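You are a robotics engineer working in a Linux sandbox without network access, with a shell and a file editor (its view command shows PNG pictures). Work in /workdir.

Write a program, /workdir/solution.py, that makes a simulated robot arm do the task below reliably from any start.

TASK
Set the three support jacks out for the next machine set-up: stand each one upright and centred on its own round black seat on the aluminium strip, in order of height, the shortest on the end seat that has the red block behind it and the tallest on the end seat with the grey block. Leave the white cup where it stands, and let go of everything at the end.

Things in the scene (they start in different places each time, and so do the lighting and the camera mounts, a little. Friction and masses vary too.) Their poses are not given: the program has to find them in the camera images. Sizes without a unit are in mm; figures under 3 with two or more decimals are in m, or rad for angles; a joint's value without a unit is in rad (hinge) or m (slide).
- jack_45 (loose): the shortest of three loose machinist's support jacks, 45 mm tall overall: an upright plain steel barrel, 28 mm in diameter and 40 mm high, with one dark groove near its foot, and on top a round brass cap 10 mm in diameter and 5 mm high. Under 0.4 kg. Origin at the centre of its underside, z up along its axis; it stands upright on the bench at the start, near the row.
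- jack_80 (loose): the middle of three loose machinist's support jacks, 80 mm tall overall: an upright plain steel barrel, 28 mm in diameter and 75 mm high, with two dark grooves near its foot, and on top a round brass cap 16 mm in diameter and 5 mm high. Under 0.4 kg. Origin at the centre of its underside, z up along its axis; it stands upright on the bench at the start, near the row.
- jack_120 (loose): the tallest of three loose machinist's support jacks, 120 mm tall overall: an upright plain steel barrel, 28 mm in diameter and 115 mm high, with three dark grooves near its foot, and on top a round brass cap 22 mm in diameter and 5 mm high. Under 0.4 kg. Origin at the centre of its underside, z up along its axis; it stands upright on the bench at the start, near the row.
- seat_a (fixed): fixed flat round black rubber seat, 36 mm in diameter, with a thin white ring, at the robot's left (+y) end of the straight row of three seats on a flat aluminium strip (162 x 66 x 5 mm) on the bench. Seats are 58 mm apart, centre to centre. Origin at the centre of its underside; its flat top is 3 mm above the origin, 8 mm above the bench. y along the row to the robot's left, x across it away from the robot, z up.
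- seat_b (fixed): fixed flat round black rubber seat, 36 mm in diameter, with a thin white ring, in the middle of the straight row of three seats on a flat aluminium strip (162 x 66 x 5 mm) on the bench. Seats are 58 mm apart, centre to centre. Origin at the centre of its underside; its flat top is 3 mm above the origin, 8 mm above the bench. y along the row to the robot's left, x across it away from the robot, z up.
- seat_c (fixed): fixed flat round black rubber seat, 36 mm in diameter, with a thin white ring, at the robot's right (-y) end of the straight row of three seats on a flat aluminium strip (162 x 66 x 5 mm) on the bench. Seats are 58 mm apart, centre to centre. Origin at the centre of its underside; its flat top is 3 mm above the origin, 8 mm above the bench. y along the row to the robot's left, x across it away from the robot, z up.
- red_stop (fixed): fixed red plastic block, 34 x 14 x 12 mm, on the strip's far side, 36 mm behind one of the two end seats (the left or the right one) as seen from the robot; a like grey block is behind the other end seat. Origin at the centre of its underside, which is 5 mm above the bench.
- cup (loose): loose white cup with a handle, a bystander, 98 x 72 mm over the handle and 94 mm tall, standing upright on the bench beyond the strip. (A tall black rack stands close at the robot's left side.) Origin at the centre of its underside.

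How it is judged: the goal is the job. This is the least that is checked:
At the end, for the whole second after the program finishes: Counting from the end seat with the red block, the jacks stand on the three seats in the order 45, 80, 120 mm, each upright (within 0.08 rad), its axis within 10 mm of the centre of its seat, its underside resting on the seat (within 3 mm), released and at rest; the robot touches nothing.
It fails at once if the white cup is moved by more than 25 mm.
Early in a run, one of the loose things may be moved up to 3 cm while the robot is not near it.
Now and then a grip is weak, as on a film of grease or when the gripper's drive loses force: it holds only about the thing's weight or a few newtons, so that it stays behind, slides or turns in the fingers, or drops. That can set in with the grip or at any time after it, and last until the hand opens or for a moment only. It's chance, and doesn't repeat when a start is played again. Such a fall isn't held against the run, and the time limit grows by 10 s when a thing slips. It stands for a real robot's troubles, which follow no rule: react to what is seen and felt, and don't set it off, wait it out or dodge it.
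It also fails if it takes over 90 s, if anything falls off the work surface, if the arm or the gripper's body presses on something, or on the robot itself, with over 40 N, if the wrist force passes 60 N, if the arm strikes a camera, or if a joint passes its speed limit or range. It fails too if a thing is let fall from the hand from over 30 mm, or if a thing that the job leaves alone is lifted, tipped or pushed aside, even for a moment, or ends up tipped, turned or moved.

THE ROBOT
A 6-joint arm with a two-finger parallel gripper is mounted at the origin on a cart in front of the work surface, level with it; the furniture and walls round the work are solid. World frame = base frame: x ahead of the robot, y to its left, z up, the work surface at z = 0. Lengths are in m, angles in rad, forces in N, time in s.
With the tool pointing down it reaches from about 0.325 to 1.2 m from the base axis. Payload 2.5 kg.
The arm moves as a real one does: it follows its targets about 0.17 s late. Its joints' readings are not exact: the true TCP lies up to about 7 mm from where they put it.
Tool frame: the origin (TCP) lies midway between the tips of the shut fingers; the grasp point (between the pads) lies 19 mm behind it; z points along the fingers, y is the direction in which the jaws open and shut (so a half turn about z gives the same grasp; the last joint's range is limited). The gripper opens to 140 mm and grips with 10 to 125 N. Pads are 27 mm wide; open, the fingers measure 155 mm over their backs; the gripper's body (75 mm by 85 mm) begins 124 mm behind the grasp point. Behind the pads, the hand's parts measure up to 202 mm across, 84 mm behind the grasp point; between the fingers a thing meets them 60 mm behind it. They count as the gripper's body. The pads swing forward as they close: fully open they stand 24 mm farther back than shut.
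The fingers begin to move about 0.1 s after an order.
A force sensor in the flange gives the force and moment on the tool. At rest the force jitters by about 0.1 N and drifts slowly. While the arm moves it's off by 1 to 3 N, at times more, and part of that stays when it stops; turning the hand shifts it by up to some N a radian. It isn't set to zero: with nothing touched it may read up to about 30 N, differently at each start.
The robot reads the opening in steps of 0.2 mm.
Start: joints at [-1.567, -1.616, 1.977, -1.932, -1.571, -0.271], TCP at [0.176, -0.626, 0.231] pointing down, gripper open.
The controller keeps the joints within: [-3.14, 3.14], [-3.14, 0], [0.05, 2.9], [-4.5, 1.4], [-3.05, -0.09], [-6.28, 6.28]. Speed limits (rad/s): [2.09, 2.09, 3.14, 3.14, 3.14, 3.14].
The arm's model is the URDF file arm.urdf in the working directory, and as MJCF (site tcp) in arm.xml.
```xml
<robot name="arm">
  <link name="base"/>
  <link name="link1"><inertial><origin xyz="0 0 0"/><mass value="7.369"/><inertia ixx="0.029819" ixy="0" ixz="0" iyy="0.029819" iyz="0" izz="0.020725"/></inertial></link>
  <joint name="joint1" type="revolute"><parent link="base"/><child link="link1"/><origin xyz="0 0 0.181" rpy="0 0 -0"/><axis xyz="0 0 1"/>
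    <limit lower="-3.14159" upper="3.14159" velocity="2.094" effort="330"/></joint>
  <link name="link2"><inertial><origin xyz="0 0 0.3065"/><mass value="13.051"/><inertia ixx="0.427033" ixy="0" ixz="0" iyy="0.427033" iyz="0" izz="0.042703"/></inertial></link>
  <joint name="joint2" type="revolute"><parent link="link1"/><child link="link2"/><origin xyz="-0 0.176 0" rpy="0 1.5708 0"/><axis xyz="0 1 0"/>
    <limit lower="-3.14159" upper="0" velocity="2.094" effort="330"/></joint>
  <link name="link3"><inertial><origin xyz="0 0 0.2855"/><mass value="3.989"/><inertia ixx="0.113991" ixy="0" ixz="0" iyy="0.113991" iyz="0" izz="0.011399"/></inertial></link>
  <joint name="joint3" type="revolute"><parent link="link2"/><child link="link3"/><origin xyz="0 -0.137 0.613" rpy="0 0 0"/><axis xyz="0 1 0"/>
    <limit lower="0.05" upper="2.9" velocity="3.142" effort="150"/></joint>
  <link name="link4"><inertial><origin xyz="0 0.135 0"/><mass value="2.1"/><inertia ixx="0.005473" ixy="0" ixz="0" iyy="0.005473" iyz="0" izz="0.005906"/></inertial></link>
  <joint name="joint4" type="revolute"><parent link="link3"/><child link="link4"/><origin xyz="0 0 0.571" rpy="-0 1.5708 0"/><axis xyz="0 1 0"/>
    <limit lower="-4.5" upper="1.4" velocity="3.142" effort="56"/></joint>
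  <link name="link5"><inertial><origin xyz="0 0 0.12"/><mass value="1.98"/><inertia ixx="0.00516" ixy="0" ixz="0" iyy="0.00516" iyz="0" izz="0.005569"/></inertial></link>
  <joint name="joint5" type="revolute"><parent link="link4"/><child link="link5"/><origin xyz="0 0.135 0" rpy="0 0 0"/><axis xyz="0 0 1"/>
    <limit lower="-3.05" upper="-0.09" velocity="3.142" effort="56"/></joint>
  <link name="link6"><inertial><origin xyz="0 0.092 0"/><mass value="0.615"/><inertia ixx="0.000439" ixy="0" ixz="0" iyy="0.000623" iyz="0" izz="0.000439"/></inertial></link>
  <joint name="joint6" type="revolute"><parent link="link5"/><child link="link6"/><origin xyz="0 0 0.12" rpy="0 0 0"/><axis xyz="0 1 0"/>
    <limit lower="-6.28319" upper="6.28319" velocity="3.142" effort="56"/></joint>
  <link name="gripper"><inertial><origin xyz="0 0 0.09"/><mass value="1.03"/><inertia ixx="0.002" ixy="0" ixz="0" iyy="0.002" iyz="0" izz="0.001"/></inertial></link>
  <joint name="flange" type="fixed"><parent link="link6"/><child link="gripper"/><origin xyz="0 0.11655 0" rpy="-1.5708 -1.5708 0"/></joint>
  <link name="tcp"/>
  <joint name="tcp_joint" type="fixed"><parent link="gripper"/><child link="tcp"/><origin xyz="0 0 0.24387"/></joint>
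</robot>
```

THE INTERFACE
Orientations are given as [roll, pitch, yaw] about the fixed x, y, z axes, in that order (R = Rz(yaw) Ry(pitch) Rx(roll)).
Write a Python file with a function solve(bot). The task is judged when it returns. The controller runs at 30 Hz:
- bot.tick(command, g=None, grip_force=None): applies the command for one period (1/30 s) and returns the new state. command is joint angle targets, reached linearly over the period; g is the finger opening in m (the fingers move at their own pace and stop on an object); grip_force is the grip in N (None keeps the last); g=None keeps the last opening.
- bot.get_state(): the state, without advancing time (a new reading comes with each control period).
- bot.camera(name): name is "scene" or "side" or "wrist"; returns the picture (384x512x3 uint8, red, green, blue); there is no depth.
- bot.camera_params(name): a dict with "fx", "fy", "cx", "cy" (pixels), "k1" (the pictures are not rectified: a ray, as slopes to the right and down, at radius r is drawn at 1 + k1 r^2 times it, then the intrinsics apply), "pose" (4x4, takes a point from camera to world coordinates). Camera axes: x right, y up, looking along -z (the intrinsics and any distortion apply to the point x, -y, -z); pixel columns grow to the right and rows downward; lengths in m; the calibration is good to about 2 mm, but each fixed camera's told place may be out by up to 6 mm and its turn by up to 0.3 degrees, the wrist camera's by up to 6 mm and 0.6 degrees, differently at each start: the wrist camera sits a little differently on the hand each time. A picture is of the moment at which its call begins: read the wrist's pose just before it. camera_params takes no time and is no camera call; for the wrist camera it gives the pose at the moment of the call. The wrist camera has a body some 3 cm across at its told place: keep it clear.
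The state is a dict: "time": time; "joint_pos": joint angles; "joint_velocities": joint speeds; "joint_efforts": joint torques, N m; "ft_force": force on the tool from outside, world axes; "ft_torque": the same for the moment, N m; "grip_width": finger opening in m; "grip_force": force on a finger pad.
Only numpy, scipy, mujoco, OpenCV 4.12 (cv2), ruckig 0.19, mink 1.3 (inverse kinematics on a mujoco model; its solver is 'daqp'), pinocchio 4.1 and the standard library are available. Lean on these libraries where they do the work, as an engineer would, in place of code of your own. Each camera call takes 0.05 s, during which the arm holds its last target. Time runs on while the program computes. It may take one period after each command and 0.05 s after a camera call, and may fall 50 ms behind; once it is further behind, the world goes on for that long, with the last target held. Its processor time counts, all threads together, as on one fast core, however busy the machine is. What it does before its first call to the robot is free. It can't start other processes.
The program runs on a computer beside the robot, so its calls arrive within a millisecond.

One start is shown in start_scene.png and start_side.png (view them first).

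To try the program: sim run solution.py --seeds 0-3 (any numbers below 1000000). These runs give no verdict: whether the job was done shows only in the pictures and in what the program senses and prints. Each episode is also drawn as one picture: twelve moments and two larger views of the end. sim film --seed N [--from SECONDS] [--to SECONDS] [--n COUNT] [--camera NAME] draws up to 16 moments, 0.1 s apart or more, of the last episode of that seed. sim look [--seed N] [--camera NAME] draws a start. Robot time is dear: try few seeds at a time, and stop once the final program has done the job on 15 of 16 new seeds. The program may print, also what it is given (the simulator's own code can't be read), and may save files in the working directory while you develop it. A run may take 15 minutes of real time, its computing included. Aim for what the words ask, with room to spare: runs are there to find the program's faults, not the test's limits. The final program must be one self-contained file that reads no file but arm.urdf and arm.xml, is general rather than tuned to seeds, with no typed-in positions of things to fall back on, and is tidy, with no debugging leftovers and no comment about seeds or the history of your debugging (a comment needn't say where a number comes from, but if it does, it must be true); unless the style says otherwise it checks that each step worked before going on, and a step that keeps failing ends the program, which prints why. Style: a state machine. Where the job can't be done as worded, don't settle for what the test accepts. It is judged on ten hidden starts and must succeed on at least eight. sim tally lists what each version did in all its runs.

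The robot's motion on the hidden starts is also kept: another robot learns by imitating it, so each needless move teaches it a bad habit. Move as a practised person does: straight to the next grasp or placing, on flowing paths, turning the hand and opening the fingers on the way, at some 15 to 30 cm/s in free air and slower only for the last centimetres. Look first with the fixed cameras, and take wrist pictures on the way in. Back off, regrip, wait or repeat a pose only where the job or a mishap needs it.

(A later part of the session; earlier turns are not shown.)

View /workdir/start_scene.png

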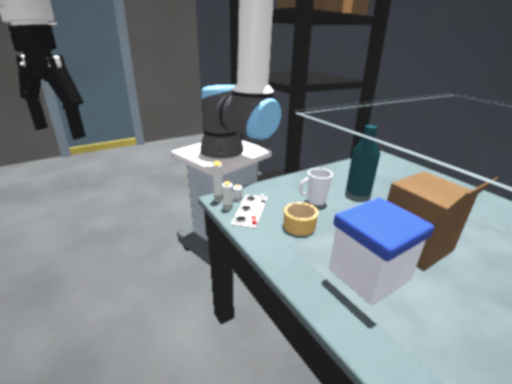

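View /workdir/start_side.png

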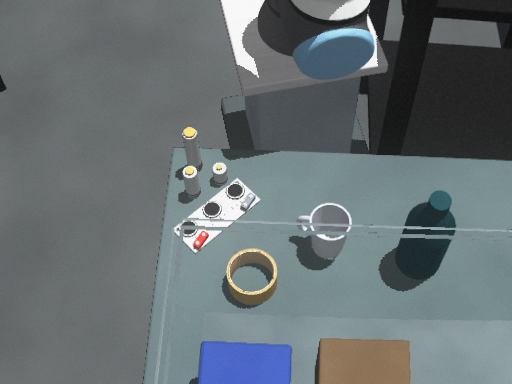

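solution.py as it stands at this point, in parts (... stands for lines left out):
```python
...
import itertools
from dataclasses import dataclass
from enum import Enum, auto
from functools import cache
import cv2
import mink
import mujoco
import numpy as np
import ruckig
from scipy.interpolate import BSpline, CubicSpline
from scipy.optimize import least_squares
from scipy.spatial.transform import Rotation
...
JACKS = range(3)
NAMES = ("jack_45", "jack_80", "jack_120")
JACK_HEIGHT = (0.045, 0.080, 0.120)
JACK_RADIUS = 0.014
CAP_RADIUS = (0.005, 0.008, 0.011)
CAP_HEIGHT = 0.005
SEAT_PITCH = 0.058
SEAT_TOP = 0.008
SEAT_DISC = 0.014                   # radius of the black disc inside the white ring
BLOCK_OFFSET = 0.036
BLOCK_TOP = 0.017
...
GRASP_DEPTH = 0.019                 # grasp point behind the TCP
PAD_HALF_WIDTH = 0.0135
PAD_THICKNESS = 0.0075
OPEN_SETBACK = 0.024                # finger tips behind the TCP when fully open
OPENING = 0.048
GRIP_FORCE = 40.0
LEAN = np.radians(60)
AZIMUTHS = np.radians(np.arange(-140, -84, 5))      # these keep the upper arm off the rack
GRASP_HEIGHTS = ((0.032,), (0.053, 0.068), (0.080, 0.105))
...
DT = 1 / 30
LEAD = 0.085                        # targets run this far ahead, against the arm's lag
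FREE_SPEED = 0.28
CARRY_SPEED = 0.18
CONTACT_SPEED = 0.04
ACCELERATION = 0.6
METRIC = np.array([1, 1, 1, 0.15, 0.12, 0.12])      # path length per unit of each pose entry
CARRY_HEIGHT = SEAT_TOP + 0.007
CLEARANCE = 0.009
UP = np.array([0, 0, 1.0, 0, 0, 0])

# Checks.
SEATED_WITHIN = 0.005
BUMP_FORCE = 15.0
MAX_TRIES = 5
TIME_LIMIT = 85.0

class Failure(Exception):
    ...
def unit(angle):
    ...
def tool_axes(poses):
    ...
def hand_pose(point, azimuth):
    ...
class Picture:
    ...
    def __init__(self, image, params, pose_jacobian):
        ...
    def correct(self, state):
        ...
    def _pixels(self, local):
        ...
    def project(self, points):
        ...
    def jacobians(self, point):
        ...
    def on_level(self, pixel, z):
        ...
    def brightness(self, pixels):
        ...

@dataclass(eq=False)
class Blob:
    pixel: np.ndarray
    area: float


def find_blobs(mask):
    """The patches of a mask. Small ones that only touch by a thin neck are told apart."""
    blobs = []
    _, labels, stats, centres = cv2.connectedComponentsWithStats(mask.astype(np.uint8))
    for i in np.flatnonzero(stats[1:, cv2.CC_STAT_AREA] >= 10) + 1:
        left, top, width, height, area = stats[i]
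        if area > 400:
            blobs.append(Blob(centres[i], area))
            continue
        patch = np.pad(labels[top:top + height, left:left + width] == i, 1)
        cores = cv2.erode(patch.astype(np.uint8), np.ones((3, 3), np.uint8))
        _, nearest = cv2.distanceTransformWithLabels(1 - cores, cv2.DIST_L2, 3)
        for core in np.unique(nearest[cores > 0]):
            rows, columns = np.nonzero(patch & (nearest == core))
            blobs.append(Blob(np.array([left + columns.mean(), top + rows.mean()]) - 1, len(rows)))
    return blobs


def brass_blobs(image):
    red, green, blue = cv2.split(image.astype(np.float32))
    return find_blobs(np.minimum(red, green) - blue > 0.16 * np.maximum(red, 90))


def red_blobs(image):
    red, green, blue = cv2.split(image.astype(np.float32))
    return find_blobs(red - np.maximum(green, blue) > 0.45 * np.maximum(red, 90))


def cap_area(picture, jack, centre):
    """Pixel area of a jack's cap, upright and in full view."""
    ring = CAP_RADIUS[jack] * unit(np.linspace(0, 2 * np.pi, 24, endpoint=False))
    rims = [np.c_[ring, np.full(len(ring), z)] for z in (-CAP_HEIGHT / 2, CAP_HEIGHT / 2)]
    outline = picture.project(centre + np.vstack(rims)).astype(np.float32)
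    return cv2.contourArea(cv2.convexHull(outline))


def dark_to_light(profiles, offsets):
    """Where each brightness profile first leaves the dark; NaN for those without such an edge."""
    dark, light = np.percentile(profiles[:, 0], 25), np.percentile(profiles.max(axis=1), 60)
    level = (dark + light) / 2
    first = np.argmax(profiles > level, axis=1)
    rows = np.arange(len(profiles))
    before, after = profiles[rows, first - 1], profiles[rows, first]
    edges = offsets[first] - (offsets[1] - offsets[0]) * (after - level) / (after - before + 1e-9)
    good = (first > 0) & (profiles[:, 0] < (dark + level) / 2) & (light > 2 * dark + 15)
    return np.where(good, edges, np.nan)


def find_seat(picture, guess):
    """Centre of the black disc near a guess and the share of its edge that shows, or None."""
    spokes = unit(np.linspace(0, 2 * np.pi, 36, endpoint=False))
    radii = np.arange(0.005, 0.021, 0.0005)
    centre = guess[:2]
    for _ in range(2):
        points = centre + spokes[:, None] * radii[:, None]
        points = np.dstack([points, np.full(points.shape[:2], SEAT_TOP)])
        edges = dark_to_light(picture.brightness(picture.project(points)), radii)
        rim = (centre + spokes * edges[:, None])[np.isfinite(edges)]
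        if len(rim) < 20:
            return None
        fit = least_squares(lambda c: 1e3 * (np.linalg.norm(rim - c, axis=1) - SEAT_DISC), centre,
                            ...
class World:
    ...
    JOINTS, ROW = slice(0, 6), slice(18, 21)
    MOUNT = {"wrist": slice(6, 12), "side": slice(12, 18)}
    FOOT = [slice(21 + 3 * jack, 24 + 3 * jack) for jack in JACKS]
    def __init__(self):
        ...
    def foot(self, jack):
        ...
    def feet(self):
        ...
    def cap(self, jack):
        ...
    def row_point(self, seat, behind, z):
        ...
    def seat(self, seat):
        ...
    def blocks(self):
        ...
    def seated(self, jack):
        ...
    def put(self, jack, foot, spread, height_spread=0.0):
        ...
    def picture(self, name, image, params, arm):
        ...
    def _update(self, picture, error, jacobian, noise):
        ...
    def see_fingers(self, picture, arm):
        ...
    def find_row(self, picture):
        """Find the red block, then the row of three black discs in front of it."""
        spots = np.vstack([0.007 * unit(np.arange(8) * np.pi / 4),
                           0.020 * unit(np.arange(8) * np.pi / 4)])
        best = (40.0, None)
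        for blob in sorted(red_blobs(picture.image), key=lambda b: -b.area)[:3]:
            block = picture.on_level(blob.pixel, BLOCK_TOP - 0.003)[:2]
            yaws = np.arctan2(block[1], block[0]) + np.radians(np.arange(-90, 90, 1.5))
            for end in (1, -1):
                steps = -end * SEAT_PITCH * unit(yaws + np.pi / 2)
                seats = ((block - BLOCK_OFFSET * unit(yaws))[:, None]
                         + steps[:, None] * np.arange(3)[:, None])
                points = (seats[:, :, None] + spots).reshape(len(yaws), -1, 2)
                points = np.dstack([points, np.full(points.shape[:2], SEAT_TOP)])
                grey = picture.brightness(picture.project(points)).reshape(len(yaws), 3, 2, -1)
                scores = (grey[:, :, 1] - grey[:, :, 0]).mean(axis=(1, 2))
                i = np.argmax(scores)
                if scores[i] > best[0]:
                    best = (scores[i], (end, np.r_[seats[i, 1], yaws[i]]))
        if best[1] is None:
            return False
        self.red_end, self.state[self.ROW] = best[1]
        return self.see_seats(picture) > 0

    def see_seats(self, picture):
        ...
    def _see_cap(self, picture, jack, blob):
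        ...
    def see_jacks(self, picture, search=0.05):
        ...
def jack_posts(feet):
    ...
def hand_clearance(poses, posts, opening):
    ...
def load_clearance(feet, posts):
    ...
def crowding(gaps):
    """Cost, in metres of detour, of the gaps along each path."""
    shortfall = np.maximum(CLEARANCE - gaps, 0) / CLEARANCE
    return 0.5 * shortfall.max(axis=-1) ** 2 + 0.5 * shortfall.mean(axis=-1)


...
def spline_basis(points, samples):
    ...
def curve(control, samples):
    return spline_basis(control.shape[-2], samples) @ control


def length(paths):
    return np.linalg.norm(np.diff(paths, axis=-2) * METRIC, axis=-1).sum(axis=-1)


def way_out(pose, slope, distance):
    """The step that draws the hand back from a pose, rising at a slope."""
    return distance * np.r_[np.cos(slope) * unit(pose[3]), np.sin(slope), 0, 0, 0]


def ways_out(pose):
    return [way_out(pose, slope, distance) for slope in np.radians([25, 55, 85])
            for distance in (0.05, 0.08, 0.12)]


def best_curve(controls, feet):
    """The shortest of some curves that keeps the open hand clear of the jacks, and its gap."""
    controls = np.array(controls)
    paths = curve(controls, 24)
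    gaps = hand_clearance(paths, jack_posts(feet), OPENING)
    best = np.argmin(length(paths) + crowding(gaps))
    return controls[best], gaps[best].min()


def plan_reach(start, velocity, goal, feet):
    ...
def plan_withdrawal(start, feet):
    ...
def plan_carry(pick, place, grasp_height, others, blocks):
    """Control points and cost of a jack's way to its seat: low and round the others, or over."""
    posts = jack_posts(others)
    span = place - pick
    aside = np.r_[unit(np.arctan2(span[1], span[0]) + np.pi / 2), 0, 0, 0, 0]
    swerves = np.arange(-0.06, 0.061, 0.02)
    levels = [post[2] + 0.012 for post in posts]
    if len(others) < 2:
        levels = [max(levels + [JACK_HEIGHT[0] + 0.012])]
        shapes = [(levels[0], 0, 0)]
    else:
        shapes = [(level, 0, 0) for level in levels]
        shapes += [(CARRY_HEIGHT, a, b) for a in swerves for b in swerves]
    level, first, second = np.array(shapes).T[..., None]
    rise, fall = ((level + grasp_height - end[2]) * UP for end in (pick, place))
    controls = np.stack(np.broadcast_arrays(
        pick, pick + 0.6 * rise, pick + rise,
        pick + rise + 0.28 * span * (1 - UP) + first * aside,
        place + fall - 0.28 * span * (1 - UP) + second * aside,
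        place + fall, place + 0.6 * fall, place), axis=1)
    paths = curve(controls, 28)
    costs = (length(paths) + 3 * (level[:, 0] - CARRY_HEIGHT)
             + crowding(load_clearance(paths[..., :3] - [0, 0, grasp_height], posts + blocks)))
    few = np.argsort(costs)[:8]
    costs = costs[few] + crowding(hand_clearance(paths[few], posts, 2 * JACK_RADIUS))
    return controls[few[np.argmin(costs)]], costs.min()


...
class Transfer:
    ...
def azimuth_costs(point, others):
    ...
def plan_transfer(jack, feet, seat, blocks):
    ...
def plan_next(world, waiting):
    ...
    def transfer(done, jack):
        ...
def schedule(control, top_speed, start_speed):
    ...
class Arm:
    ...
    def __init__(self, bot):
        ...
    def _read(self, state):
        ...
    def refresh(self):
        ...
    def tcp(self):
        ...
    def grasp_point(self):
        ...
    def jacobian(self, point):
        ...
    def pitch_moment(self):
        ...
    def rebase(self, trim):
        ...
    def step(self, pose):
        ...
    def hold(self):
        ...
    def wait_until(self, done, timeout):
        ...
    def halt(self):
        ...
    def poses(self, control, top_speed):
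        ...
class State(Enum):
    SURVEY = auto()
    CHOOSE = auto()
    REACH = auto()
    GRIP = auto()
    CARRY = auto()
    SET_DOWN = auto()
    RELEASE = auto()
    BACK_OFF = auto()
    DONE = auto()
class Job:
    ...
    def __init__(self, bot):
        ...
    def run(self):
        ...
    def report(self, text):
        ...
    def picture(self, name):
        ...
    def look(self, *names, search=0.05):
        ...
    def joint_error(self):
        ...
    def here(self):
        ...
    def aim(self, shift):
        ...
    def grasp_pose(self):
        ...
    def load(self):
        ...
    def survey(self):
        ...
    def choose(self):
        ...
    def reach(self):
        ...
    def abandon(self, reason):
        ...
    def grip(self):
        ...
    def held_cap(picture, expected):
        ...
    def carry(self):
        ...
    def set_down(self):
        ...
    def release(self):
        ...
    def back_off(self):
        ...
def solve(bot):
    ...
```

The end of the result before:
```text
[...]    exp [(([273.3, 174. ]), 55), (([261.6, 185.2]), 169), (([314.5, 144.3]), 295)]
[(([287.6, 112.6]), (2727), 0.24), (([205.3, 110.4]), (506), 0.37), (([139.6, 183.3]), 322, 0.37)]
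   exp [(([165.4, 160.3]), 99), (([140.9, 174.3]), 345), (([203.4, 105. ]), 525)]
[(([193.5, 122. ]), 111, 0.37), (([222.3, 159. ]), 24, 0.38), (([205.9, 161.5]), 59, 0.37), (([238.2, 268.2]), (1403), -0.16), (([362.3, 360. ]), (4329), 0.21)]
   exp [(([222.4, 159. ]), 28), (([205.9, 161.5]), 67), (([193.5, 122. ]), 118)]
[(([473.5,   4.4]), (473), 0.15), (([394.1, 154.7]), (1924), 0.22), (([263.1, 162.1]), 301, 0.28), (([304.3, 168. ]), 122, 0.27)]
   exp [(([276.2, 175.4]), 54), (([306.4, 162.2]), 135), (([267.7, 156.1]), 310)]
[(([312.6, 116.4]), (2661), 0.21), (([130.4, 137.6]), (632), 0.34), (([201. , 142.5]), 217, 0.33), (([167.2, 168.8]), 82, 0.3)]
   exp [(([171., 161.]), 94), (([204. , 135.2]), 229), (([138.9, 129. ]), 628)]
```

```bash
cd /workdir; python - <<'E'
s=open('solution.py').read()
a=s.index('def find_blobs');b=s.index('def dark_to_light')
s=s[:a]+'''def brass_blobs(image):
    """The brass-coloured patches. Small ones that only touch by a thin neck are told apart."""
    red, green, blue = cv2.split(image.astype(np.float32))
    mask = np.minimum(red, green) - blue > 0.16 * np.maximum(red, 90)
    _, labels, stats, centres = cv2.connectedComponentsWithStats(mask.astype(np.uint8))
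    blobs = []
    for i in np.flatnonzero(stats[1:, cv2.CC_STAT_AREA] >= 10) + 1:
        left, top, width, height, area = stats[i]
        if area > 400:
            blobs.append(Blob(centres[i], area))
            continue
        patch = np.pad(labels[top:top + height, left:left + width] == i, 1)
        cores = cv2.erode(patch.astype(np.uint8), np.ones((3, 3), np.uint8))
        _, nearest = cv2.distanceTransformWithLabels(1 - cores, cv2.DIST_L2, 3)
        for core in np.unique(nearest[cores > 0]):
            rows, columns = np.nonzero(patch & (nearest == core))
            blobs.append(Blob(np.array([left + columns.mean(), top + rows.mean()]) - 1, len(rows)))
    return blobs


def red_patches(image):
    """Centres of the three largest red patches."""
    red, green, blue = cv2.split(image.astype(np.float32))
    mask = (red - np.maximum(green, blue) > 0.45 * np.maximum(red, 90)).astype(np.uint8)
    mask = cv2.dilate(mask, np.ones((5, 5), np.uint8))
    _, _, stats, centres = cv2.connectedComponentsWithStats(mask)
    return centres[1:][np.argsort(-stats[1:, cv2.CC_STAT_AREA])[:3]]


def cap_area(picture, jack, centre):
    """Pixel area of a jack's cap, upright and in full view, less its blurred fringe."""
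    ring = CAP_RADIUS[jack] * unit(np.linspace(0, 2 * np.pi, 24, endpoint=False))
    rims = [np.c_[ring, np.full(len(ring), z)] for z in (-CAP_HEIGHT / 2, CAP_HEIGHT / 2)]
    outline = cv2.convexHull(picture.project(centre + np.vstack(rims)).astype(np.float32))
    return cv2.contourArea(outline) - 0.22 * cv2.arcLength(outline, True)


'''+s[b:]
s=s.replace('''        for blob in sorted(red_blobs(picture.image), key=lambda b: -b.area)[:3]:
            block = picture.on_level(blob.pixel,''','''        for pixel in red_patches(picture.image):
            block = picture.on_level(pixel,''')
open('solution.py','w').write(s)
E
cat > off3.py <<'E'
import numpy as np,time,itertools,sys,solution as S,ex3,cv2
np.set_printoptions(precision=0,suppress=True,linewidth=220)
rng=np.random.default_rng(0);n=np.array([.259,.966,0])
def rack(poses):
    o=[]
    for p in poses[::4]:
        tcp=p[:3]+.019*S.tool_axes(p)[:,2]
        for _ in range(2):q=ex3.ik(np.r_[tcp,p[3:]])
        d=ex3.cfg.data;a=d.xpos[2];v=d.xmat[2].reshape(3,3)[:,2];o.append(.12-max((a+v*s)@n for s in (.09,.35,.6)))
    return min(o)
tiles=[];R=[]
for trial in range(int(sys.argv[1])):
    w=S.World();w.state[w.ROW]=np.array([.425,-.268,.53])+rng.normal(size=3)*[.004,.004,.03];w.red_end=[1,-1][trial%2]
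    perm=list(itertools.permutations(range(3)))[trial//2%6]
    while 1:
        pos=np.array([[.322,-.286],[.381,-.299],[.364,-.245]])+rng.normal(size=(3,2))*.003
        if trial>=12: pos[rng.integers(3)]+=S.unit(rng.uniform(0,7))*rng.uniform(.015,.03)
        if min(np.linalg.norm(a-b) for a,b in itertools.combinations(pos,2))>.033 and ((pos-w.state[18:20])@S.unit(w.state[20])).max()<-.036:break
    for j,p in zip(perm,pos): w.put(j,np.r_[p,0],.001)
    ex3.cfg.update(np.array([-1.567,-1.616,1.977,-1.932,-1.571,-0.271]))
    cur=np.array([.176,-.626,.25,S.AZIMUTHS.mean(),0,2.47]);wait=[0,1,2];out=[];T=0;rk=1;G=1
    im=np.full((330,330,3),255,np.uint8);px=lambda p:(int((p[1]+.39)*1400),int((p[0]-.255)*1400))
    for k in range(3): cv2.circle(im,px(w.seat(k)),25,(0,0,0),1);cv2.circle(im,px(w.foot(k)),20,(0,120,200),2);cv2.putText(im,str(k),px(w.foot(k)),0,.6,(0,0,0))
    while wait:
        t=time.process_time();tr=S.plan_next(w,wait);t1=time.process_time()-t;j=tr.jack
        goal=S.hand_pose(w.foot(j)+[0,0,tr.grasp_height],tr.pick_azimuth)
        t=time.process_time();c,gap=S.plan_reach(cur,np.zeros(6),goal,w.feet());P=S.schedule(c,S.FREE_SPEED,0);t2=time.process_time()-t
        gap=S.hand_clearance(P,S.jack_posts(w.feet()),S.OPENING).min()
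        place=S.hand_pose(w.seat(j)+[0,0,tr.grasp_height],tr.place_azimuth);oth={k:f for k,f in w.feet().items() if k!=j}
        c2,_=S.plan_carry(goal,place,tr.grasp_height,oth,w.blocks());P2=S.schedule(c2,S.CARRY_SPEED,0)
        g2=S.hand_clearance(P2,S.jack_posts(oth),.028).min();g3=S.load_clearance(P2[:,:3]-[0,0,tr.grasp_height],S.jack_posts(oth)+w.blocks()).min()
        rk=min(rk,rack(P),rack(P2));T+=(len(P)+len(P2))/30;G=min(G,gap,g2,g3);lift=P2[:,2].max()-tr.grasp_height
        out.append('j%d h%d az%d>%d gap %d/%d/%d lift %d (%d,%dms %.1f %.1f)'%(j,tr.grasp_height*1e3,np.degrees(tr.pick_azimuth)-.5,np.degrees(tr.place_azimuth)-.5,gap*1e3,g2*1e3,g3*1e3,lift*1e3,t1*1e3,t2*1e3,len(P)/30,len(P2)/30))
        for p in P2: cv2.circle(im,px(p),2,(0,0,255) if lift>.02 else (0,160,0),-1)
        for p in P: cv2.circle(im,px(p),1,(255,0,0),-1)
        w.put(j,w.seat(j),.001);wait.remove(j);cur=place;R.append(lift)
    c=S.plan_withdrawal(cur,w.feet());rk=min(rk,rack(S.schedule(c,.28,0)))
    print(trial,perm,w.red_end,' | '.join(out),'rack %d'%(rk*1e3),'!!!' if G<.005 else '');tiles.append(im)
print(np.mean(np.array(R)>.02))
cv2.imwrite('a.png',np.vstack([np.hstack(tiles[i:i+6]) for i in range(0,24,6)]))
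E
python off3.py 60
```

View /workdir/a.png

```text
0 (0, 1, 2) 1 j1 h53 az-90>-105 gap 9/10/22 lift 15 (32,1ms 2.6 1.1) | j2 h105 az-110>-110 gap 9/15/10 lift 15 (10,2ms 1.3 1.3) | j0 h32 az-140>-140 gap 8/15/13 lift 15 (2,2ms 1.6 1.2) rack 14 
1 (0, 1, 2) -1 j1 h53 az-95>-105 gap 9/8/25 lift 15 (31,0ms 2.6 1.0) | j2 h105 az-115>-115 gap 9/27/12 lift 15 (9,2ms 1.4 0.9) | j0 h32 az-85>-85 gap 9/11/12 lift 14 (2,2ms 1.3 1.4) rack 40 
2 (0, 2, 1) 1 j2 h80 az-85>-85 gap 9/15/12 lift 15 (32,0ms 2.6 1.0) | j1 h53 az-140>-140 gap 9/11/27 lift 14 (9,2ms 1.9 1.0) | j0 h32 az-140>-140 gap 9/14/12 lift 15 (1,2ms 1.2 1.2) rack 34 
3 (0, 2, 1) -1 j2 h105 az-115>-115 gap 9/19/9 lift 15 (31,0ms 2.5 1.1) | j0 h32 az-115>-115 gap 9/13/13 lift 15 (8,1ms 1.2 1.3) | j1 h53 az-140>-140 gap 8/2/9 lift 15 (3,1ms 1.6 1.2) rack 47 !!!
4 (1, 0, 2) 1 j2 h105 az-115>-115 gap 9/28/11 lift 15 (30,0ms 2.6 1.3) | j1 h53 az-140>-140 gap 8/13/12 lift 15 (9,2ms 1.7 1.3) | j0 h32 az-140>-140 gap 9/11/13 lift 15 (1,2ms 1.1 1.1) rack 10 
5 (1, 0, 2) -1 j2 h105 az-115>-115 gap 9/27/13 lift 15 (29,0ms 2.6 0.9) | j0 h32 az-105>-105 gap 9/22/12 lift 15 (8,2ms 1.2 1.0) | j1 h53 az-95>-95 gap 8/11/25 lift 15 (3,1ms 1.5 1.2) rack 38 
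6 (1, 2, 0) 1 j2 h80 az-115>-115 gap 9/25/12 lift 15 (29,0ms 2.5 1.0) | j1 h53 az-140>-140 gap 8/14/21 lift 15 (10,2ms 1.7 1.2) | j0 h32 az-125>-140 gap 8/17/12 lift 15 (1,1ms 1.2 0.9) rack 47 
7 (1, 2, 0) -1 j2 h80 az-105>-105 gap 9/26/9 lift 15 (29,0ms 2.5 1.1) | j1 h53 az-95>-85 gap 9/12/14 lift 15 (9,1ms 1.4 1.2) | j0 h32 az-135>-135 gap 9/5/9 lift 15 (2,2ms 1.7 1.4) rack 35 
8 (2, 0, 1) 1 j2 h80 az-125>-125 gap 9/15/12 lift 15 (29,0ms 2.5 1.4) | j1 h68 az-115>-140 gap 9/13/11 lift 15 (9,2ms 1.5 1.1) | j0 h32 az-130>-140 gap 9/9/12 lift 15 (1,1ms 1.1 1.2) rack 10 
9 (2, 0, 1) -1 j2 h105 az-115>-115 gap 9/21/9 lift 15 (29,0ms 2.5 1.4) | j0 h32 az-85>-85 gap 9/15/12 lift 15 (9,2ms 1.3 1.1) | j1 h53 az-135>-135 gap 8/7/12 lift 15 (3,2ms 1.6 1.1) rack 38 
10 (2, 1, 0) 1 j1 h53 az-105>-105 gap 9/24/31 lift 15 (29,0ms 2.6 0.9) | j2 h80 az-85>-85 gap 8/11/12 lift 15 (9,2ms 1.5 1.4) | j0 h32 az-135>-140 gap 8/12/12 lift 15 (1,2ms 1.9 0.9) rack 33 
11 (2, 1, 0) -1 j2 h80 az-110>-110 gap 9/23/9 lift 15 (30,0ms 2.5 1.4) | j1 h53 az-85>-85 gap 9/16/26 lift 15 (9,2ms 1.2 0.9) | j0 h32 az-135>-135 gap 9/7/13 lift 15 (2,2ms 1.7 1.4) rack 34 
12 (0, 1, 2) 1 j1 h53 az-110>-110 gap 9/14/30 lift 15 (32,0ms 2.5 1.0) | j2 h80 az-90>-85 gap 8/11/12 lift 15 (9,2ms 1.4 1.4) | j0 h32 az-140>-140 gap 9/12/12 lift 15 (2,2ms 1.9 1.2) rack 36 
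13 (0, 1, 2) -1 j2 h80 az-125>-125 gap 9/26/12 lift 15 (31,0ms 2.6 1.0) | j1 h68 az-140>-140 gap 9/21/25 lift 15 (10,2ms 1.2 1.0) | j0 h32 az-85>-85 gap 9/8/12 lift 15 (2,2ms 1.5 1.3) rack 38 
14 (0, 2, 1) 1 j2 h80 az-115>-115 gap 9/23/13 lift 15 (32,0ms 2.5 1.1) | j1 h53 az-140>-140 gap 9/10/26 lift 15 (9,2ms 1.7 1.0) | j0 h32 az-140>-140 gap 9/14/12 lift 15 (2,2ms 1.2 1.2) rack 47 
15 (0, 2, 1) -1 j2 h80 az-125>-125 gap 9/8/9 lift 15 (27,0ms 2.5 1.3) | j0 h32 az-115>-115 gap 9/18/13 lift 14 (8,2ms 1.2 1.4) | j1 h53 az-130>-135 gap 8/6/10 lift 15 (3,2ms 1.5 1.0) rack 47 
16 (1, 0, 2) 1 j2 h105 az-115>-115 gap 9/27/13 lift 15 (30,0ms 2.6 1.3) | j1 h53 az-140>-140 gap 8/14/19 lift 15 (9,2ms 1.6 1.2) | j0 h32 az-140>-140 gap 9/11/13 lift 15 (2,2ms 1.1 1.2) rack 12 
17 (1, 0, 2) -1 j2 h105 az-115>-115 gap 9/30/12 lift 15 (31,1ms 2.6 0.9) | j1 h68 az-140>-140 gap 9/15/6 lift 15 (9,2ms 1.3 1.5) | j0 h32 az-135>-135 gap 9/14/13 lift 15 (2,2ms 1.1 1.1) rack 47 
18 (1, 2, 0) 1 j2 h105 az-130>-130 gap 9/14/5 lift 15 (31,0ms 2.5 1.0) | j1 h53 az-140>-140 gap 9/13/23 lift 15 (9,2ms 1.4 1.1) | j0 h32 az-140>-140 gap 9/13/13 lift 15 (2,2ms 1.4 0.9) rack 47 
19 (1, 2, 0) -1 j2 h105 az-135>-135 gap 8/14/11 lift 15 (33,1ms 2.5 1.3) | j1 h53 az-135>-135 gap 9/11/18 lift 15 (9,2ms 1.2 1.2) | j0 h32 az-115>-85 gap 7/6/12 lift 14 (1,2ms 1.2 1.4) rack 28 
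20 (2, 0, 1) 1 j2 h80 az-140>-140 gap 9/14/10 lift 14 (28,0ms 2.5 1.4) | j1 h68 az-105>-140 gap 9/12/5 lift 15 (9,1ms 1.4 1.2) | j0 h32 az-140>-140 gap 9/9/12 lift 15 (2,2ms 1.1 1.1) rack 19 
21 (2, 0, 1) -1 j2 h105 az-125>-125 gap 9/17/9 lift 15 (28,0ms 2.5 1.3) | j1 h68 az-100>-85 gap 9/12/6 lift 15 (9,2ms 1.2 1.0) | j0 h32 az-135>-135 gap 9/15/12 lift 14 (2,2ms 1.4 1.1) rack 33 
22 (2, 1, 0) 1 j1 h53 az-100>-100 gap 9/18/31 lift 15 (29,1ms 2.6 1.0) | j2 h80 az-85>-85 gap 8/12/13 lift 15 (9,2ms 1.5 1.4) | j0 h32 az-140>-140 gap 8/16/13 lift 15 (2,2ms 1.9 0.9) rack 14 
23 (2, 1, 0) -1 j2 h80 az-115>-115 gap 9/14/7 lift 15 (30,0ms 2.5 1.4) | j1 h68 az-85>-85 gap 7/8/9 lift 15 (10,2ms 1.3 0.9) | j0 h32 az-115>-85 gap 9/13/13 lift 15 (2,2ms 1.5 1.4) rack 34 
24 (0, 1, 2) 1 j2 h105 az-100>-100 gap 9/17/7 lift 15 (31,0ms 2.6 1.3) | j1 h53 az-125>-140 gap 8/15/29 lift 15 (9,2ms 1.5 1.0) | j0 h32 az-140>-140 gap 9/15/12 lift 15 (2,2ms 1.2 1.2) rack 11 
25 (0, 1, 2) -1 j2 h80 az-140>-140 gap 9/21/13 lift 15 (33,0ms 2.7 0.9) | j1 h53 az-85>-85 gap 9/16/30 lift 15 (9,2ms 1.5 1.0) | j0 h32 az-85>-85 gap 9/13/12 lift 14 (2,2ms 1.5 1.4) rack 33 
26 (0, 2, 1) 1 j2 h80 az-105>-105 gap 9/24/13 lift 15 (31,1ms 2.5 1.0) | j1 h53 az-135>-140 gap 9/10/25 lift 15 (9,2ms 1.8 1.1) | j0 h32 az-140>-140 gap 9/15/13 lift 15 (2,2ms 1.2 1.1) rack 14 
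27 (0, 2, 1) -1 j2 h105 az-115>-115 gap 9/25/8 lift 15 (31,0ms 2.5 1.1) | j0 h32 az-115>-115 gap 9/8/13 lift 15 (10,2ms 1.2 1.2) | j1 h53 az-140>-140 gap 8/6/11 lift 15 (3,2ms 1.6 1.2) rack 47 
28 (1, 0, 2) 1 j2 h105 az-115>-115 gap 9/19/12 lift 15 (32,1ms 2.6 1.3) | j1 h53 az-130>-140 gap 8/13/10 lift 15 (10,2ms 1.7 1.2) | j0 h32 az-140>-140 gap 9/9/13 lift 15 (1,2ms 1.1 1.1) rack 15 
29 (1, 0, 2) -1 j0 h32 az-110>-110 gap 9/21/12 lift 15 (28,0ms 2.6 1.0) | j2 h80 az-130>-130 gap 8/13/12 lift 15 (12,2ms 1.6 0.9) | j1 h53 az-95>-95 gap 9/12/25 lift 15 (3,2ms 1.5 1.3) rack 38 
30 (1, 2, 0) 1 j2 h105 az-140>-140 gap 8/13/11 lift 15 (32,0ms 2.5 1.2) | j1 h53 az-140>-140 gap 8/10/17 lift 15 (9,2ms 1.5 1.2) | j0 h32 az-140>-140 gap 8/14/12 lift 14 (2,2ms 1.3 0.9) rack 18 
31 (1, 2, 0) -1 j2 h80 az-115>-115 gap 9/23/12 lift 15 (31,0ms 2.5 1.1) | j1 h53 az-100>-85 gap 9/13/12 lift 15 (10,2ms 1.4 1.2) | j0 h32 az-135>-135 gap 8/9/12 lift 15 (2,2ms 1.7 1.4) rack 35 
32 (2, 0, 1) 1 j2 h80 az-115>-115 gap 9/31/12 lift 15 (31,0ms 2.5 1.5) | j1 h68 az-120>-140 gap 9/13/14 lift 15 (9,2ms 1.5 1.0) | j0 h32 az-140>-140 gap 9/11/12 lift 15 (2,2ms 1.1 1.1) rack 9 
33 (2, 0, 1) -1 j0 h32 az-85>-85 gap 8/7/13 lift 15 (31,0ms 2.7 1.1) | j2 h105 az-120>-120 gap 8/16/8 lift 15 (13,2ms 1.7 1.3) | j1 h53 az-135>-135 gap 9/17/28 lift 15 (3,2ms 1.2 1.1) rack 38 
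34 (2, 1, 0) 1 j2 h105 az-95>-95 gap 9/18/9 lift 15 (31,0ms 2.5 1.5) | j1 h68 az-120>-140 gap 8/13/28 lift 15 (9,1ms 1.5 1.0) | j0 h32 az-130>-140 gap 9/12/12 lift 15 (2,2ms 1.2 0.9) rack 41 
35 (2, 1, 0) -1 j1 h53 az-105>-105 gap 9/23/35 lift 15 (29,0ms 2.6 0.9) | j2 h105 az-115>-115 gap 9/17/12 lift 15 (8,1ms 1.6 1.2) | j0 h32 az-85>-85 gap 9/11/13 lift 15 (1,1ms 1.3 1.5) rack 41 
36 (0, 1, 2) 1 j2 h105 az-105>-105 gap 9/17/6 lift 15 (30,0ms 2.6 1.3) | j1 h68 az-140>-140 gap 8/15/29 lift 15 (9,2ms 1.5 1.0) | j0 h32 az-140>-140 gap 9/15/12 lift 15 (1,2ms 1.2 1.2) rack 46 
37 (0, 1, 2) -1 j2 h105 az-115>-115 gap 9/27/12 lift 15 (31,0ms 2.6 0.9) | j1 h68 az-140>-140 gap 9/15/15 lift 15 (9,2ms 1.2 0.9) | j0 h32 az-85>-85 gap 9/15/12 lift 15 (2,2ms 1.5 1.3) rack 41 
38 (0, 2, 1) 1 j2 h80 az-115>-115 gap 9/39/13 lift 15 (30,1ms 2.5 0.9) | j1 h53 az-135>-140 gap 9/12/30 lift 15 (9,2ms 1.7 1.0) | j0 h32 az-140>-140 gap 9/15/13 lift 15 (1,1ms 1.2 1.2) rack 13 
39 (0, 2, 1) -1 j2 h105 az-115>-115 gap 9/18/11 lift 15 (28,0ms 2.5 1.1) | j0 h32 az-135>-135 gap 9/10/13 lift 15 (10,2ms 1.3 1.5) | j1 h53 az-140>-140 gap 8/5/14 lift 15 (3,2ms 1.5 1.1) rack 47 
40 (1, 0, 2) 1 j2 h105 az-115>-115 gap 9/27/13 lift 15 (32,0ms 2.6 1.2) | j1 h53 az-140>-140 gap 8/14/17 lift 15 (10,2ms 1.7 1.2) | j0 h32 az-140>-140 gap 9/12/12 lift 15 (2,2ms 1.1 1.3) rack 16 
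41 (1, 0, 2) -1 j2 h105 az-115>-115 gap 9/25/13 lift 15 (32,0ms 2.6 0.9) | j0 h32 az-100>-100 gap 9/25/12 lift 15 (10,2ms 1.2 1.0) | j1 h53 az-95>-95 gap 8/12/26 lift 15 (4,2ms 1.5 1.1) rack 38 
42 (1, 2, 0) 1 j2 h80 az-115>-115 gap 9/46/12 lift 15 (31,1ms 2.5 1.0) | j1 h53 az-140>-140 gap 8/9/16 lift 15 (10,2ms 1.7 1.2) | j0 h32 az-135>-140 gap 8/13/13 lift 15 (2,2ms 1.2 0.9) rack 19 
43 (1, 2, 0) -1 j2 h80 az-120>-120 gap 9/20/12 lift 15 (33,1ms 2.5 1.2) | j1 h53 az-115>-85 gap 9/15/18 lift 14 (9,2ms 1.4 1.4) | j0 h32 az-130>-130 gap 9/10/12 lift 15 (2,2ms 1.6 1.4) rack 33 
44 (2, 0, 1) 1 j2 h80 az-120>-120 gap 9/18/8 lift 15 (32,0ms 2.5 1.5) | j1 h53 az-140>-140 gap 8/13/20 lift 15 (9,2ms 1.7 1.0) | j0 h32 az-100>-140 gap 4/8/12 lift 15 (1,1ms 1.5 1.5) rack 6 !!!
45 (2, 0, 1) -1 j0 h32 az-90>-90 gap 9/15/12 lift 15 (31,0ms 2.6 1.0) | j2 h105 az-115>-115 gap 8/20/9 lift 15 (12,2ms 1.6 1.4) | j1 h53 az-130>-135 gap 9/8/13 lift 15 (3,2ms 1.2 1.0) rack 43 
46 (2, 1, 0) 1 j1 h53 az-105>-105 gap 9/18/24 lift 15 (30,0ms 2.6 1.0) | j2 h80 az-85>-85 gap 7/13/12 lift 15 (10,2ms 1.5 1.5) | j0 h32 az-135>-140 gap 7/14/13 lift 15 (2,2ms 1.9 0.9) rack 36 
47 (2, 1, 0) -1 j2 h105 az-85>-85 gap 8/13/8 lift 15 (31,0ms 2.5 1.4) | j1 h53 az-90>-90 gap 9/14/22 lift 15 (10,2ms 1.2 1.0) | j0 h32 az-125>-135 gap 9/9/12 lift 15 (2,2ms 1.6 1.4) rack 26 
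48 (0, 1, 2) 1 j1 h53 az-100>-100 gap 9/21/35 lift 15 (30,0ms 2.6 0.9) | j2 h80 az-95>-85 gap 8/9/12 lift 14 (10,2ms 1.4 1.4) | j0 h32 az-140>-140 gap 9/14/12 lift 15 (2,2ms 1.9 1.1) rack 36 
49 (0, 1, 2) -1 j1 h53 az-90>-95 gap 9/9/26 lift 15 (31,0ms 2.6 0.9) | j2 h105 az-115>-115 gap 9/27/13 lift 15 (9,2ms 1.4 0.9) | j0 h32 az-85>-85 gap 9/9/13 lift 15 (2,2ms 1.3 1.5) rack 39 
50 (0, 2, 1) 1 j2 h80 az-115>-115 gap 9/36/13 lift 15 (30,0ms 2.5 1.0) | j1 h53 az-140>-140 gap 9/13/28 lift 15 (9,2ms 1.8 1.1) | j0 h32 az-140>-140 gap 9/16/12 lift 15 (2,2ms 1.2 1.1) rack 17 
51 (0, 2, 1) -1 j2 h105 az-115>-115 gap 9/22/10 lift 15 (29,0ms 2.5 1.2) | j0 h32 az-120>-120 gap 9/18/13 lift 15 (9,2ms 1.2 1.4) | j1 h53 az-140>-140 gap 8/7/12 lift 15 (3,2ms 1.6 1.2) rack 47 
52 (1, 0, 2) 1 j2 h105 az-115>-115 gap 9/29/13 lift 15 (31,0ms 2.6 1.3) | j1 h53 az-140>-140 gap 8/12/10 lift 15 (10,2ms 1.7 1.2) | j0 h32 az-140>-140 gap 9/11/13 lift 15 (2,2ms 1.1 1.2) rack 18 
53 (1, 0, 2) -1 j0 h32 az-105>-105 gap 9/23/13 lift 15 (30,0ms 2.6 1.0) | j2 h80 az-120>-120 gap 8/9/13 lift 15 (13,2ms 1.6 0.9) | j1 h53 az-95>-95 gap 9/12/26 lift 15 (3,2ms 1.4 1.2) rack 36 
54 (1, 2, 0) 1 j2 h80 az-90>-90 gap 9/17/11 lift 15 (30,0ms 2.6 1.0) | j1 h53 az-140>-140 gap 8/11/19 lift 15 (9,2ms 1.9 1.4) | j0 h32 az-105>-140 gap 9/14/13 lift 15 (2,2ms 1.4 1.2) rack 16 
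55 (1, 2, 0) -1 j2 h80 az-115>-115 gap 9/29/10 lift 15 (28,0ms 2.5 1.2) | j1 h53 az-95>-85 gap 9/13/15 lift 15 (10,2ms 1.4 1.2) | j0 h32 az-135>-135 gap 9/6/12 lift 15 (1,2ms 1.7 1.4) rack 34 
56 (2, 0, 1) 1 j2 h80 az-115>-115 gap 9/22/9 lift 14 (29,0ms 2.5 1.5) | j1 h53 az-140>-140 gap 9/16/30 lift 15 (10,2ms 1.7 1.0) | j0 h32 az-140>-140 gap 9/14/12 lift 15 (2,2ms 1.1 1.2) rack 17 
57 (2, 0, 1) -1 j2 h105 az-115>-115 gap 9/19/2 lift 15 (30,0ms 2.5 1.4) | j0 h32 az-85>-85 gap 9/2/6 lift 15 (10,2ms 1.3 1.3) | j1 h53 az-140>-140 gap 8/3/8 lift 15 (3,2ms 1.7 1.2) rack 39 !!!
58 (2, 1, 0) 1 j1 h53 az-110>-110 gap 9/19/35 lift 15 (31,1ms 2.5 1.0) | j2 h80 az-85>-85 gap 9/10/12 lift 14 (9,2ms 1.5 1.4) | j0 h32 az-140>-140 gap 8/13/12 lift 15 (2,1ms 1.9 0.9) rack 35 
59 (2, 1, 0) -1 j2 h105 az-140>-140 gap 9/11/9 lift 15 (29,0ms 2.5 1.4) | j1 h53 az-90>-85 gap 9/10/8 lift 15 (9,2ms 1.4 1.0) | j0 h32 az-140>-140 gap 9/9/13 lift 15 (2,1ms 1.7 1.4) rack -4 
0.0
```

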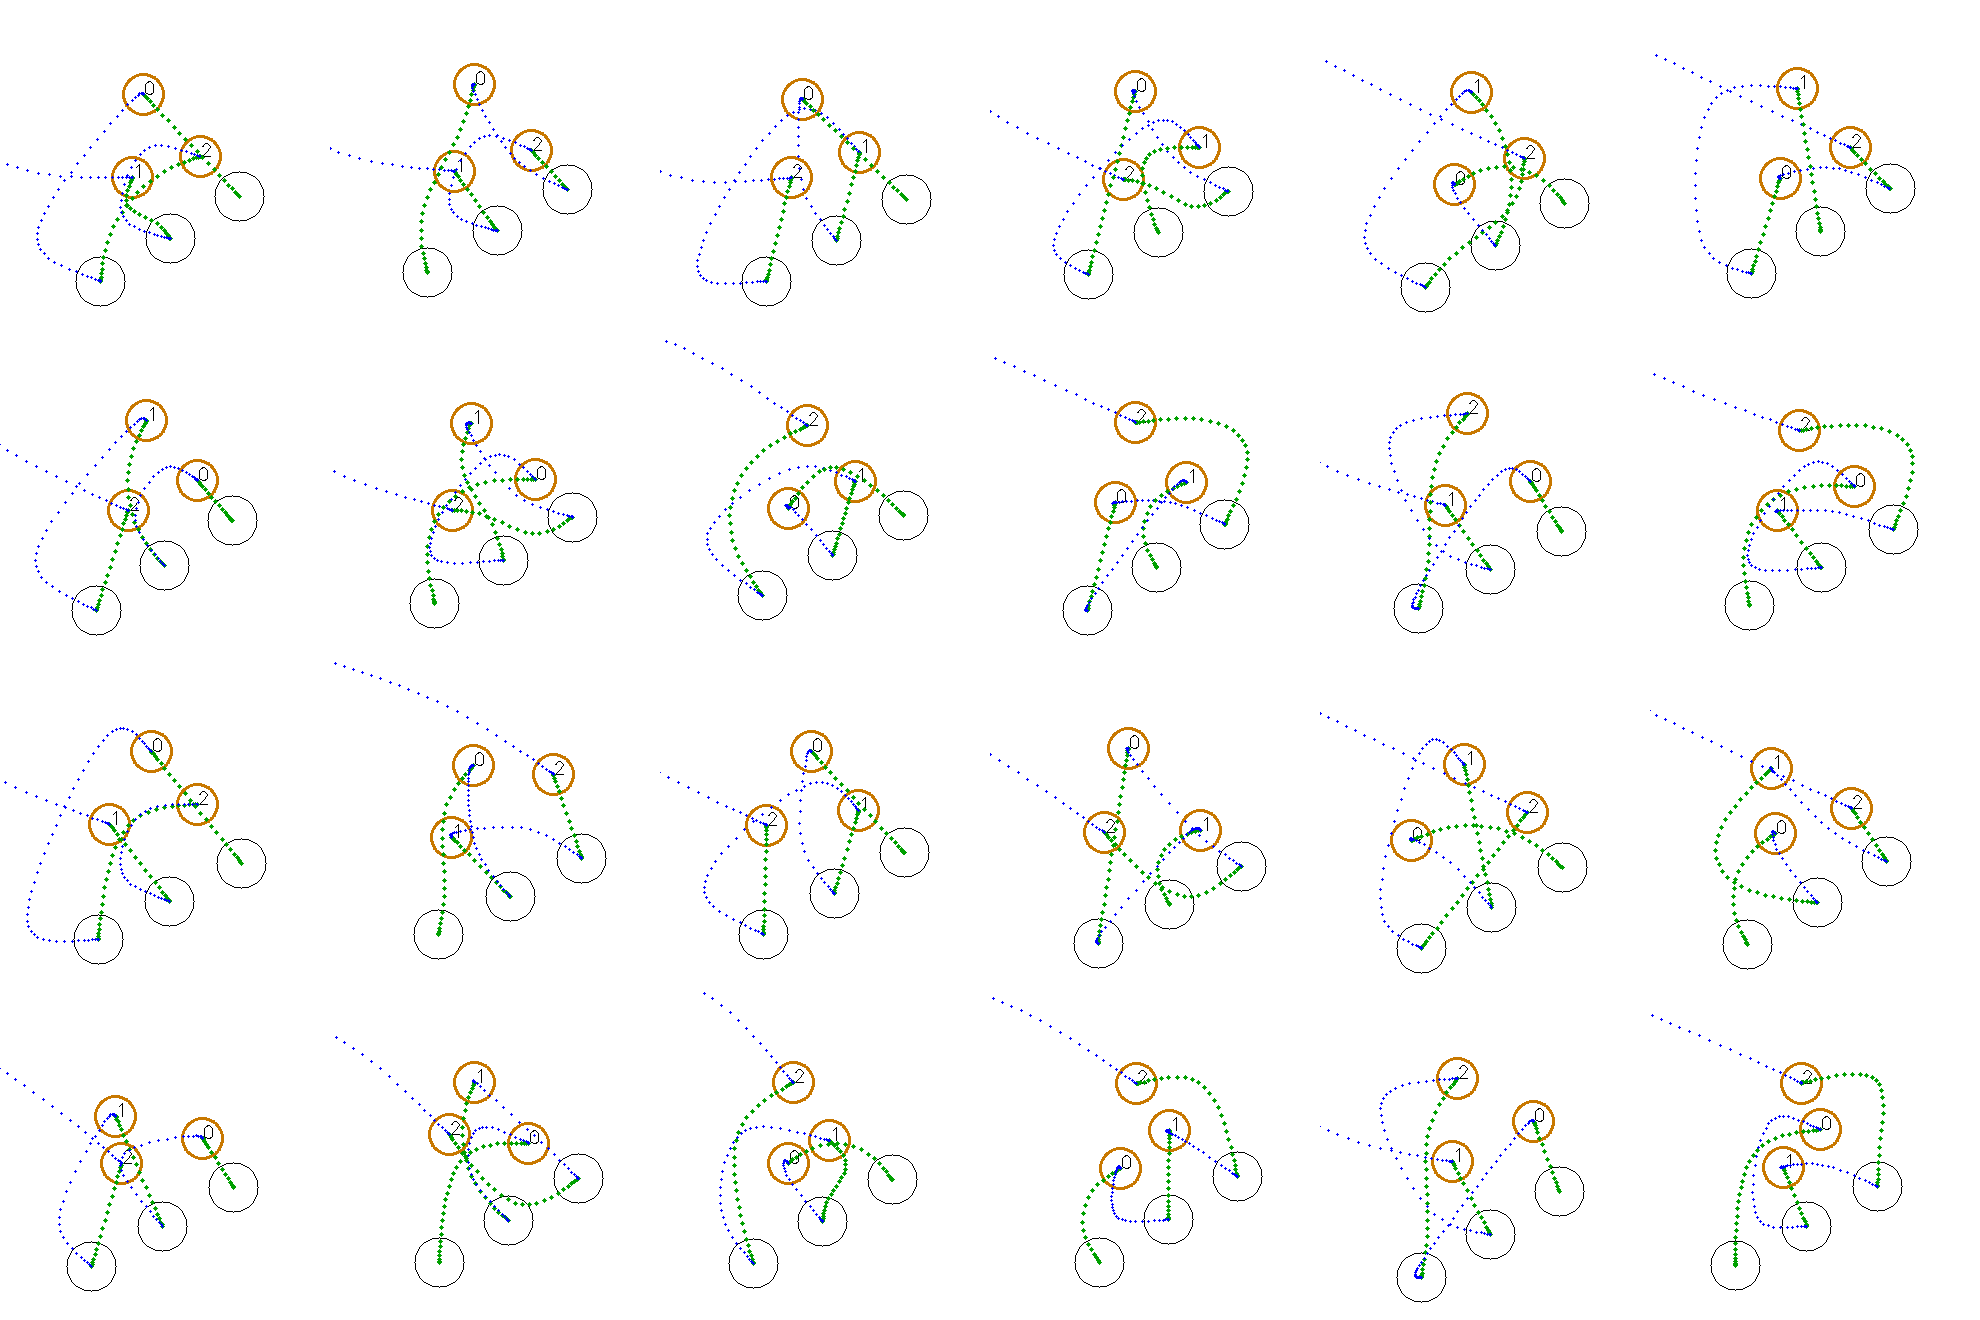

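```bash
cd /workdir; python - <<'E'
s=open('solution.py').read()
s=s.replace("return 0.5 * shortfall.max(axis=-1) ** 2 + 0.5 * shortfall.mean(axis=-1)","return 2 * shortfall.max(axis=-1) ** 2 + 0.5 * shortfall.mean(axis=-1)")
s=s.replace("np.argsort(costs)[:8]","np.argsort(costs)[:16]")
a=s.index('def way_out');b=s.index('def best_curve')
s=s[:a]+'''def ways_out(pose):
    """Steps that draw the hand back and up. Going high close in tips the arm towards the rack."""
    steps = [distance * unit(slope) for slope in np.radians([25, 45, 65, 85])
             for distance in (0.05, 0.08, 0.12)]
    return [np.r_[back * unit(pose[3]), up, 0, 0, 0] for back, up in steps
            if up < back / 2 or pose[2] + up - back / 2 < HEADROOM]


'''+s[b:]
s=s.replace("CLEARANCE = 0.009\n","CLEARANCE = 0.009\nHEADROOM = 0.125\n")
open('solution.py','w').write(s)
E
python off3.py 120 > o.txt; grep '!!!' o.txt; grep -o 'rack.*' o.txt | sort -k2 -n | head -5; tail -1 o.txt; head -3 o.txt
cat > wrap.txt <<'E'


_solve = solve
def solve(bot):
    import pickle, time
    L, P = [], []
    class B:
        def get_state(s): return bot.get_state()
        def camera_params(s, n): return bot.camera_params(n)
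        def camera(s, n):
            d = dict(n=n, s=bot.get_state(), p=bot.camera_params(n)); d['im'] = bot.camera(n); P.append(d); return d['im']
        def tick(s, q, g=None, f=None):
            st = bot.tick(q, g, f); L.append((cur[0], np.array(q), st, job.arm.pose.copy(), job.load(), job.arm.grasp_point())); return st
    cur = ['']
    job = Job(B())
    for st in State:
        n = st.name.lower()
        if hasattr(job, n):
            def w(f=getattr(job, n), n=n):
                cur[0] = n; r = f()
                if n == 'grip': print('%.2f grip' % job.arm.state['time'], job.transfer.jack, job.transfer.grasp_height, np.degrees([job.transfer.pick_azimuth, job.transfer.place_azimuth]).round(), 'w %.1f' % (job.arm.state['grip_width'] * 1e3), 'inhand', None if job.foot_in_hand is None else (job.foot_in_hand @ tool_axes(np.r_[0,0,0,np.pi,LEAN,0]).T * 1e3).round(1))
                return r
            setattr(job, n, w)
    try:
        job.run(); job.report('OK')
    except Failure as e:
        job.report('FAILED %s' % e)
    finally:
        w = job.world
        print('err', [((w.foot(j) - w.seat(j)) * 1e3).round(1).tolist() for j in JACKS], 'red', w.red_end)
        name = 'data/run_%d.pkl' % (time.time() * 1000); print(name)
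        pickle.dump((L, P), open(name, 'wb'))
E
cat solution.py wrap.txt > dev.py; sim run dev.py --seeds 2-3
```

```text
3 (0, 2, 1) -1 j2 h105 az-115>-115 gap 9/19/9 lift 15 (29,0ms 2.5 1.1) | j0 h32 az-115>-115 gap 9/13/13 lift 15 (10,1ms 1.2 1.3) | j1 h53 az-140>-140 gap 8/2/9 lift 15 (3,2ms 1.6 1.2) rack 47 !!!
44 (2, 0, 1) 1 j2 h80 az-120>-120 gap 9/18/8 lift 15 (33,0ms 2.5 1.5) | j1 h53 az-140>-140 gap 9/13/20 lift 15 (10,1ms 1.6 1.0) | j0 h32 az-100>-140 gap 4/10/12 lift 15 (2,2ms 1.5 1.5) rack 6 !!!
57 (2, 0, 1) -1 j2 h105 az-115>-115 gap 9/24/4 lift 92 (29,0ms 2.5 1.9) | j1 h68 az-140>-140 gap 9/3/6 lift 139 (9,1ms 1.3 2.3) | j0 h32 az-85>-85 gap 9/15/13 lift 15 (1,2ms 1.5 1.3) rack -35 !!!
101 (1, 0, 2) -1 j2 h105 az-115>-115 gap 9/28/12 lift 15 (34,0ms 2.6 0.9) | j1 h68 az-140>-140 gap 4/4/7 lift 15 (9,1ms 1.3 1.2) | j0 h32 az-135>-135 gap 9/9/12 lift 15 (2,2ms 1.1 1.1) rack 47 !!!
107 (2, 1, 0) -1 j1 h53 az-105>-105 gap 9/24/35 lift 15 (31,1ms 2.6 0.9) | j2 h105 az-115>-115 gap 9/10/6 lift 15 (11,1ms 1.6 1.4) | j0 h32 az-140>-140 gap 4/0/11 lift 14 (2,1ms 1.3 1.4) rack 47 !!!
119 (2, 1, 0) -1 j2 h105 az-115>-115 gap 9/26/9 lift 15 (33,0ms 2.5 1.3) | j1 h53 az-85>-85 gap 9/16/30 lift 15 (10,1ms 1.3 0.9) | j0 h32 az-140>-140 gap 8/4/12 lift 15 (2,2ms 1.7 1.4) rack 35 !!!
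rack -35 !!!
rack -9 
rack -4 
rack 6 
rack 6 !!!
0.019444444444444445
0 (0, 1, 2) 1 j1 h53 az-90>-105 gap 9/10/22 lift 15 (34,1ms 2.6 1.1) | j2 h105 az-110>-110 gap 9/15/10 lift 15 (10,1ms 1.4 1.3) | j0 h32 az-140>-140 gap 8/15/13 lift 15 (2,1ms 1.6 1.2) rack 47 
1 (0, 1, 2) -1 j1 h53 az-95>-105 gap 9/16/29 lift 15 (33,0ms 2.6 1.0) | j2 h105 az-115>-115 gap 9/27/12 lift 15 (11,1ms 1.4 0.9) | j0 h32 az-85>-85 gap 9/11/12 lift 14 (2,1ms 1.3 1.4) rack 40 
2 (0, 2, 1) 1 j2 h80 az-85>-85 gap 9/15/12 lift 15 (34,1ms 2.6 1.0) | j1 h53 az-140>-140 gap 9/11/27 lift 14 (11,2ms 1.9 1.0) | j0 h32 az-140>-140 gap 9/14/12 lift 15 (2,3ms 1.2 1.2) rack 8 
seed 2: ran (14.1 s)
  peaks (forces smoothed over 0.04 s; joint_speed as a share of its limit): {'wrist_N': 40.22, 'joint_speed': 0.61}
  printed:
      1.4 s  jack_80 found in a new place
    3.33 grip 1 0.068 [-85. -85.] w 24.6 inhand [ -0.3  -0.3 -68.1]
    6.63 grip 2 0.105 [-115. -115.] w 25.6 inhand [ 1.000e-01  0.000e+00 -1.051e+02]
    10.03 grip 0 0.032 [-140. -140.] w 24.6 inhand [  0.1   0.2 -32.3]
     12.8 s  OK
    err [[0.3, 0.4, 0.0], [-0.7, -0.5, 0.0], [-0.8, -0.1, 0.0]] red -1
    data/run_1799224824329.pkl
seed 3: ran (13.58 s)
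  peaks (forces smoothed over 0.04 s; joint_speed as a share of its limit): {'wrist_N': 26.65, 'joint_speed': 0.59}
  printed:
    3.12 grip 2 0.08 [-95. -95.] w 25.9 inhand [  0.5   0.1 -80. ]
    6.68 grip 1 0.053 [-140. -140.] w 24.8 inhand [  0.5   0.2 -53.1]
    9.68 grip 0 0.032 [-140. -140.] w 24.6 inhand [  0.1   0.3 -32.2]
     12.2 s  OK
    err [[-0.3, 0.4, 0.0], [-0.5, 0.0, 0.0], [-0.3, -1.2, 0.0]] red 1
    data/run_1799224821150.pkl
seed 2 drawn, picture: /workdir/pics/film_11_2.png
seed 3 drawn, picture: /workdir/pics/film_11_3.png
2 run
```

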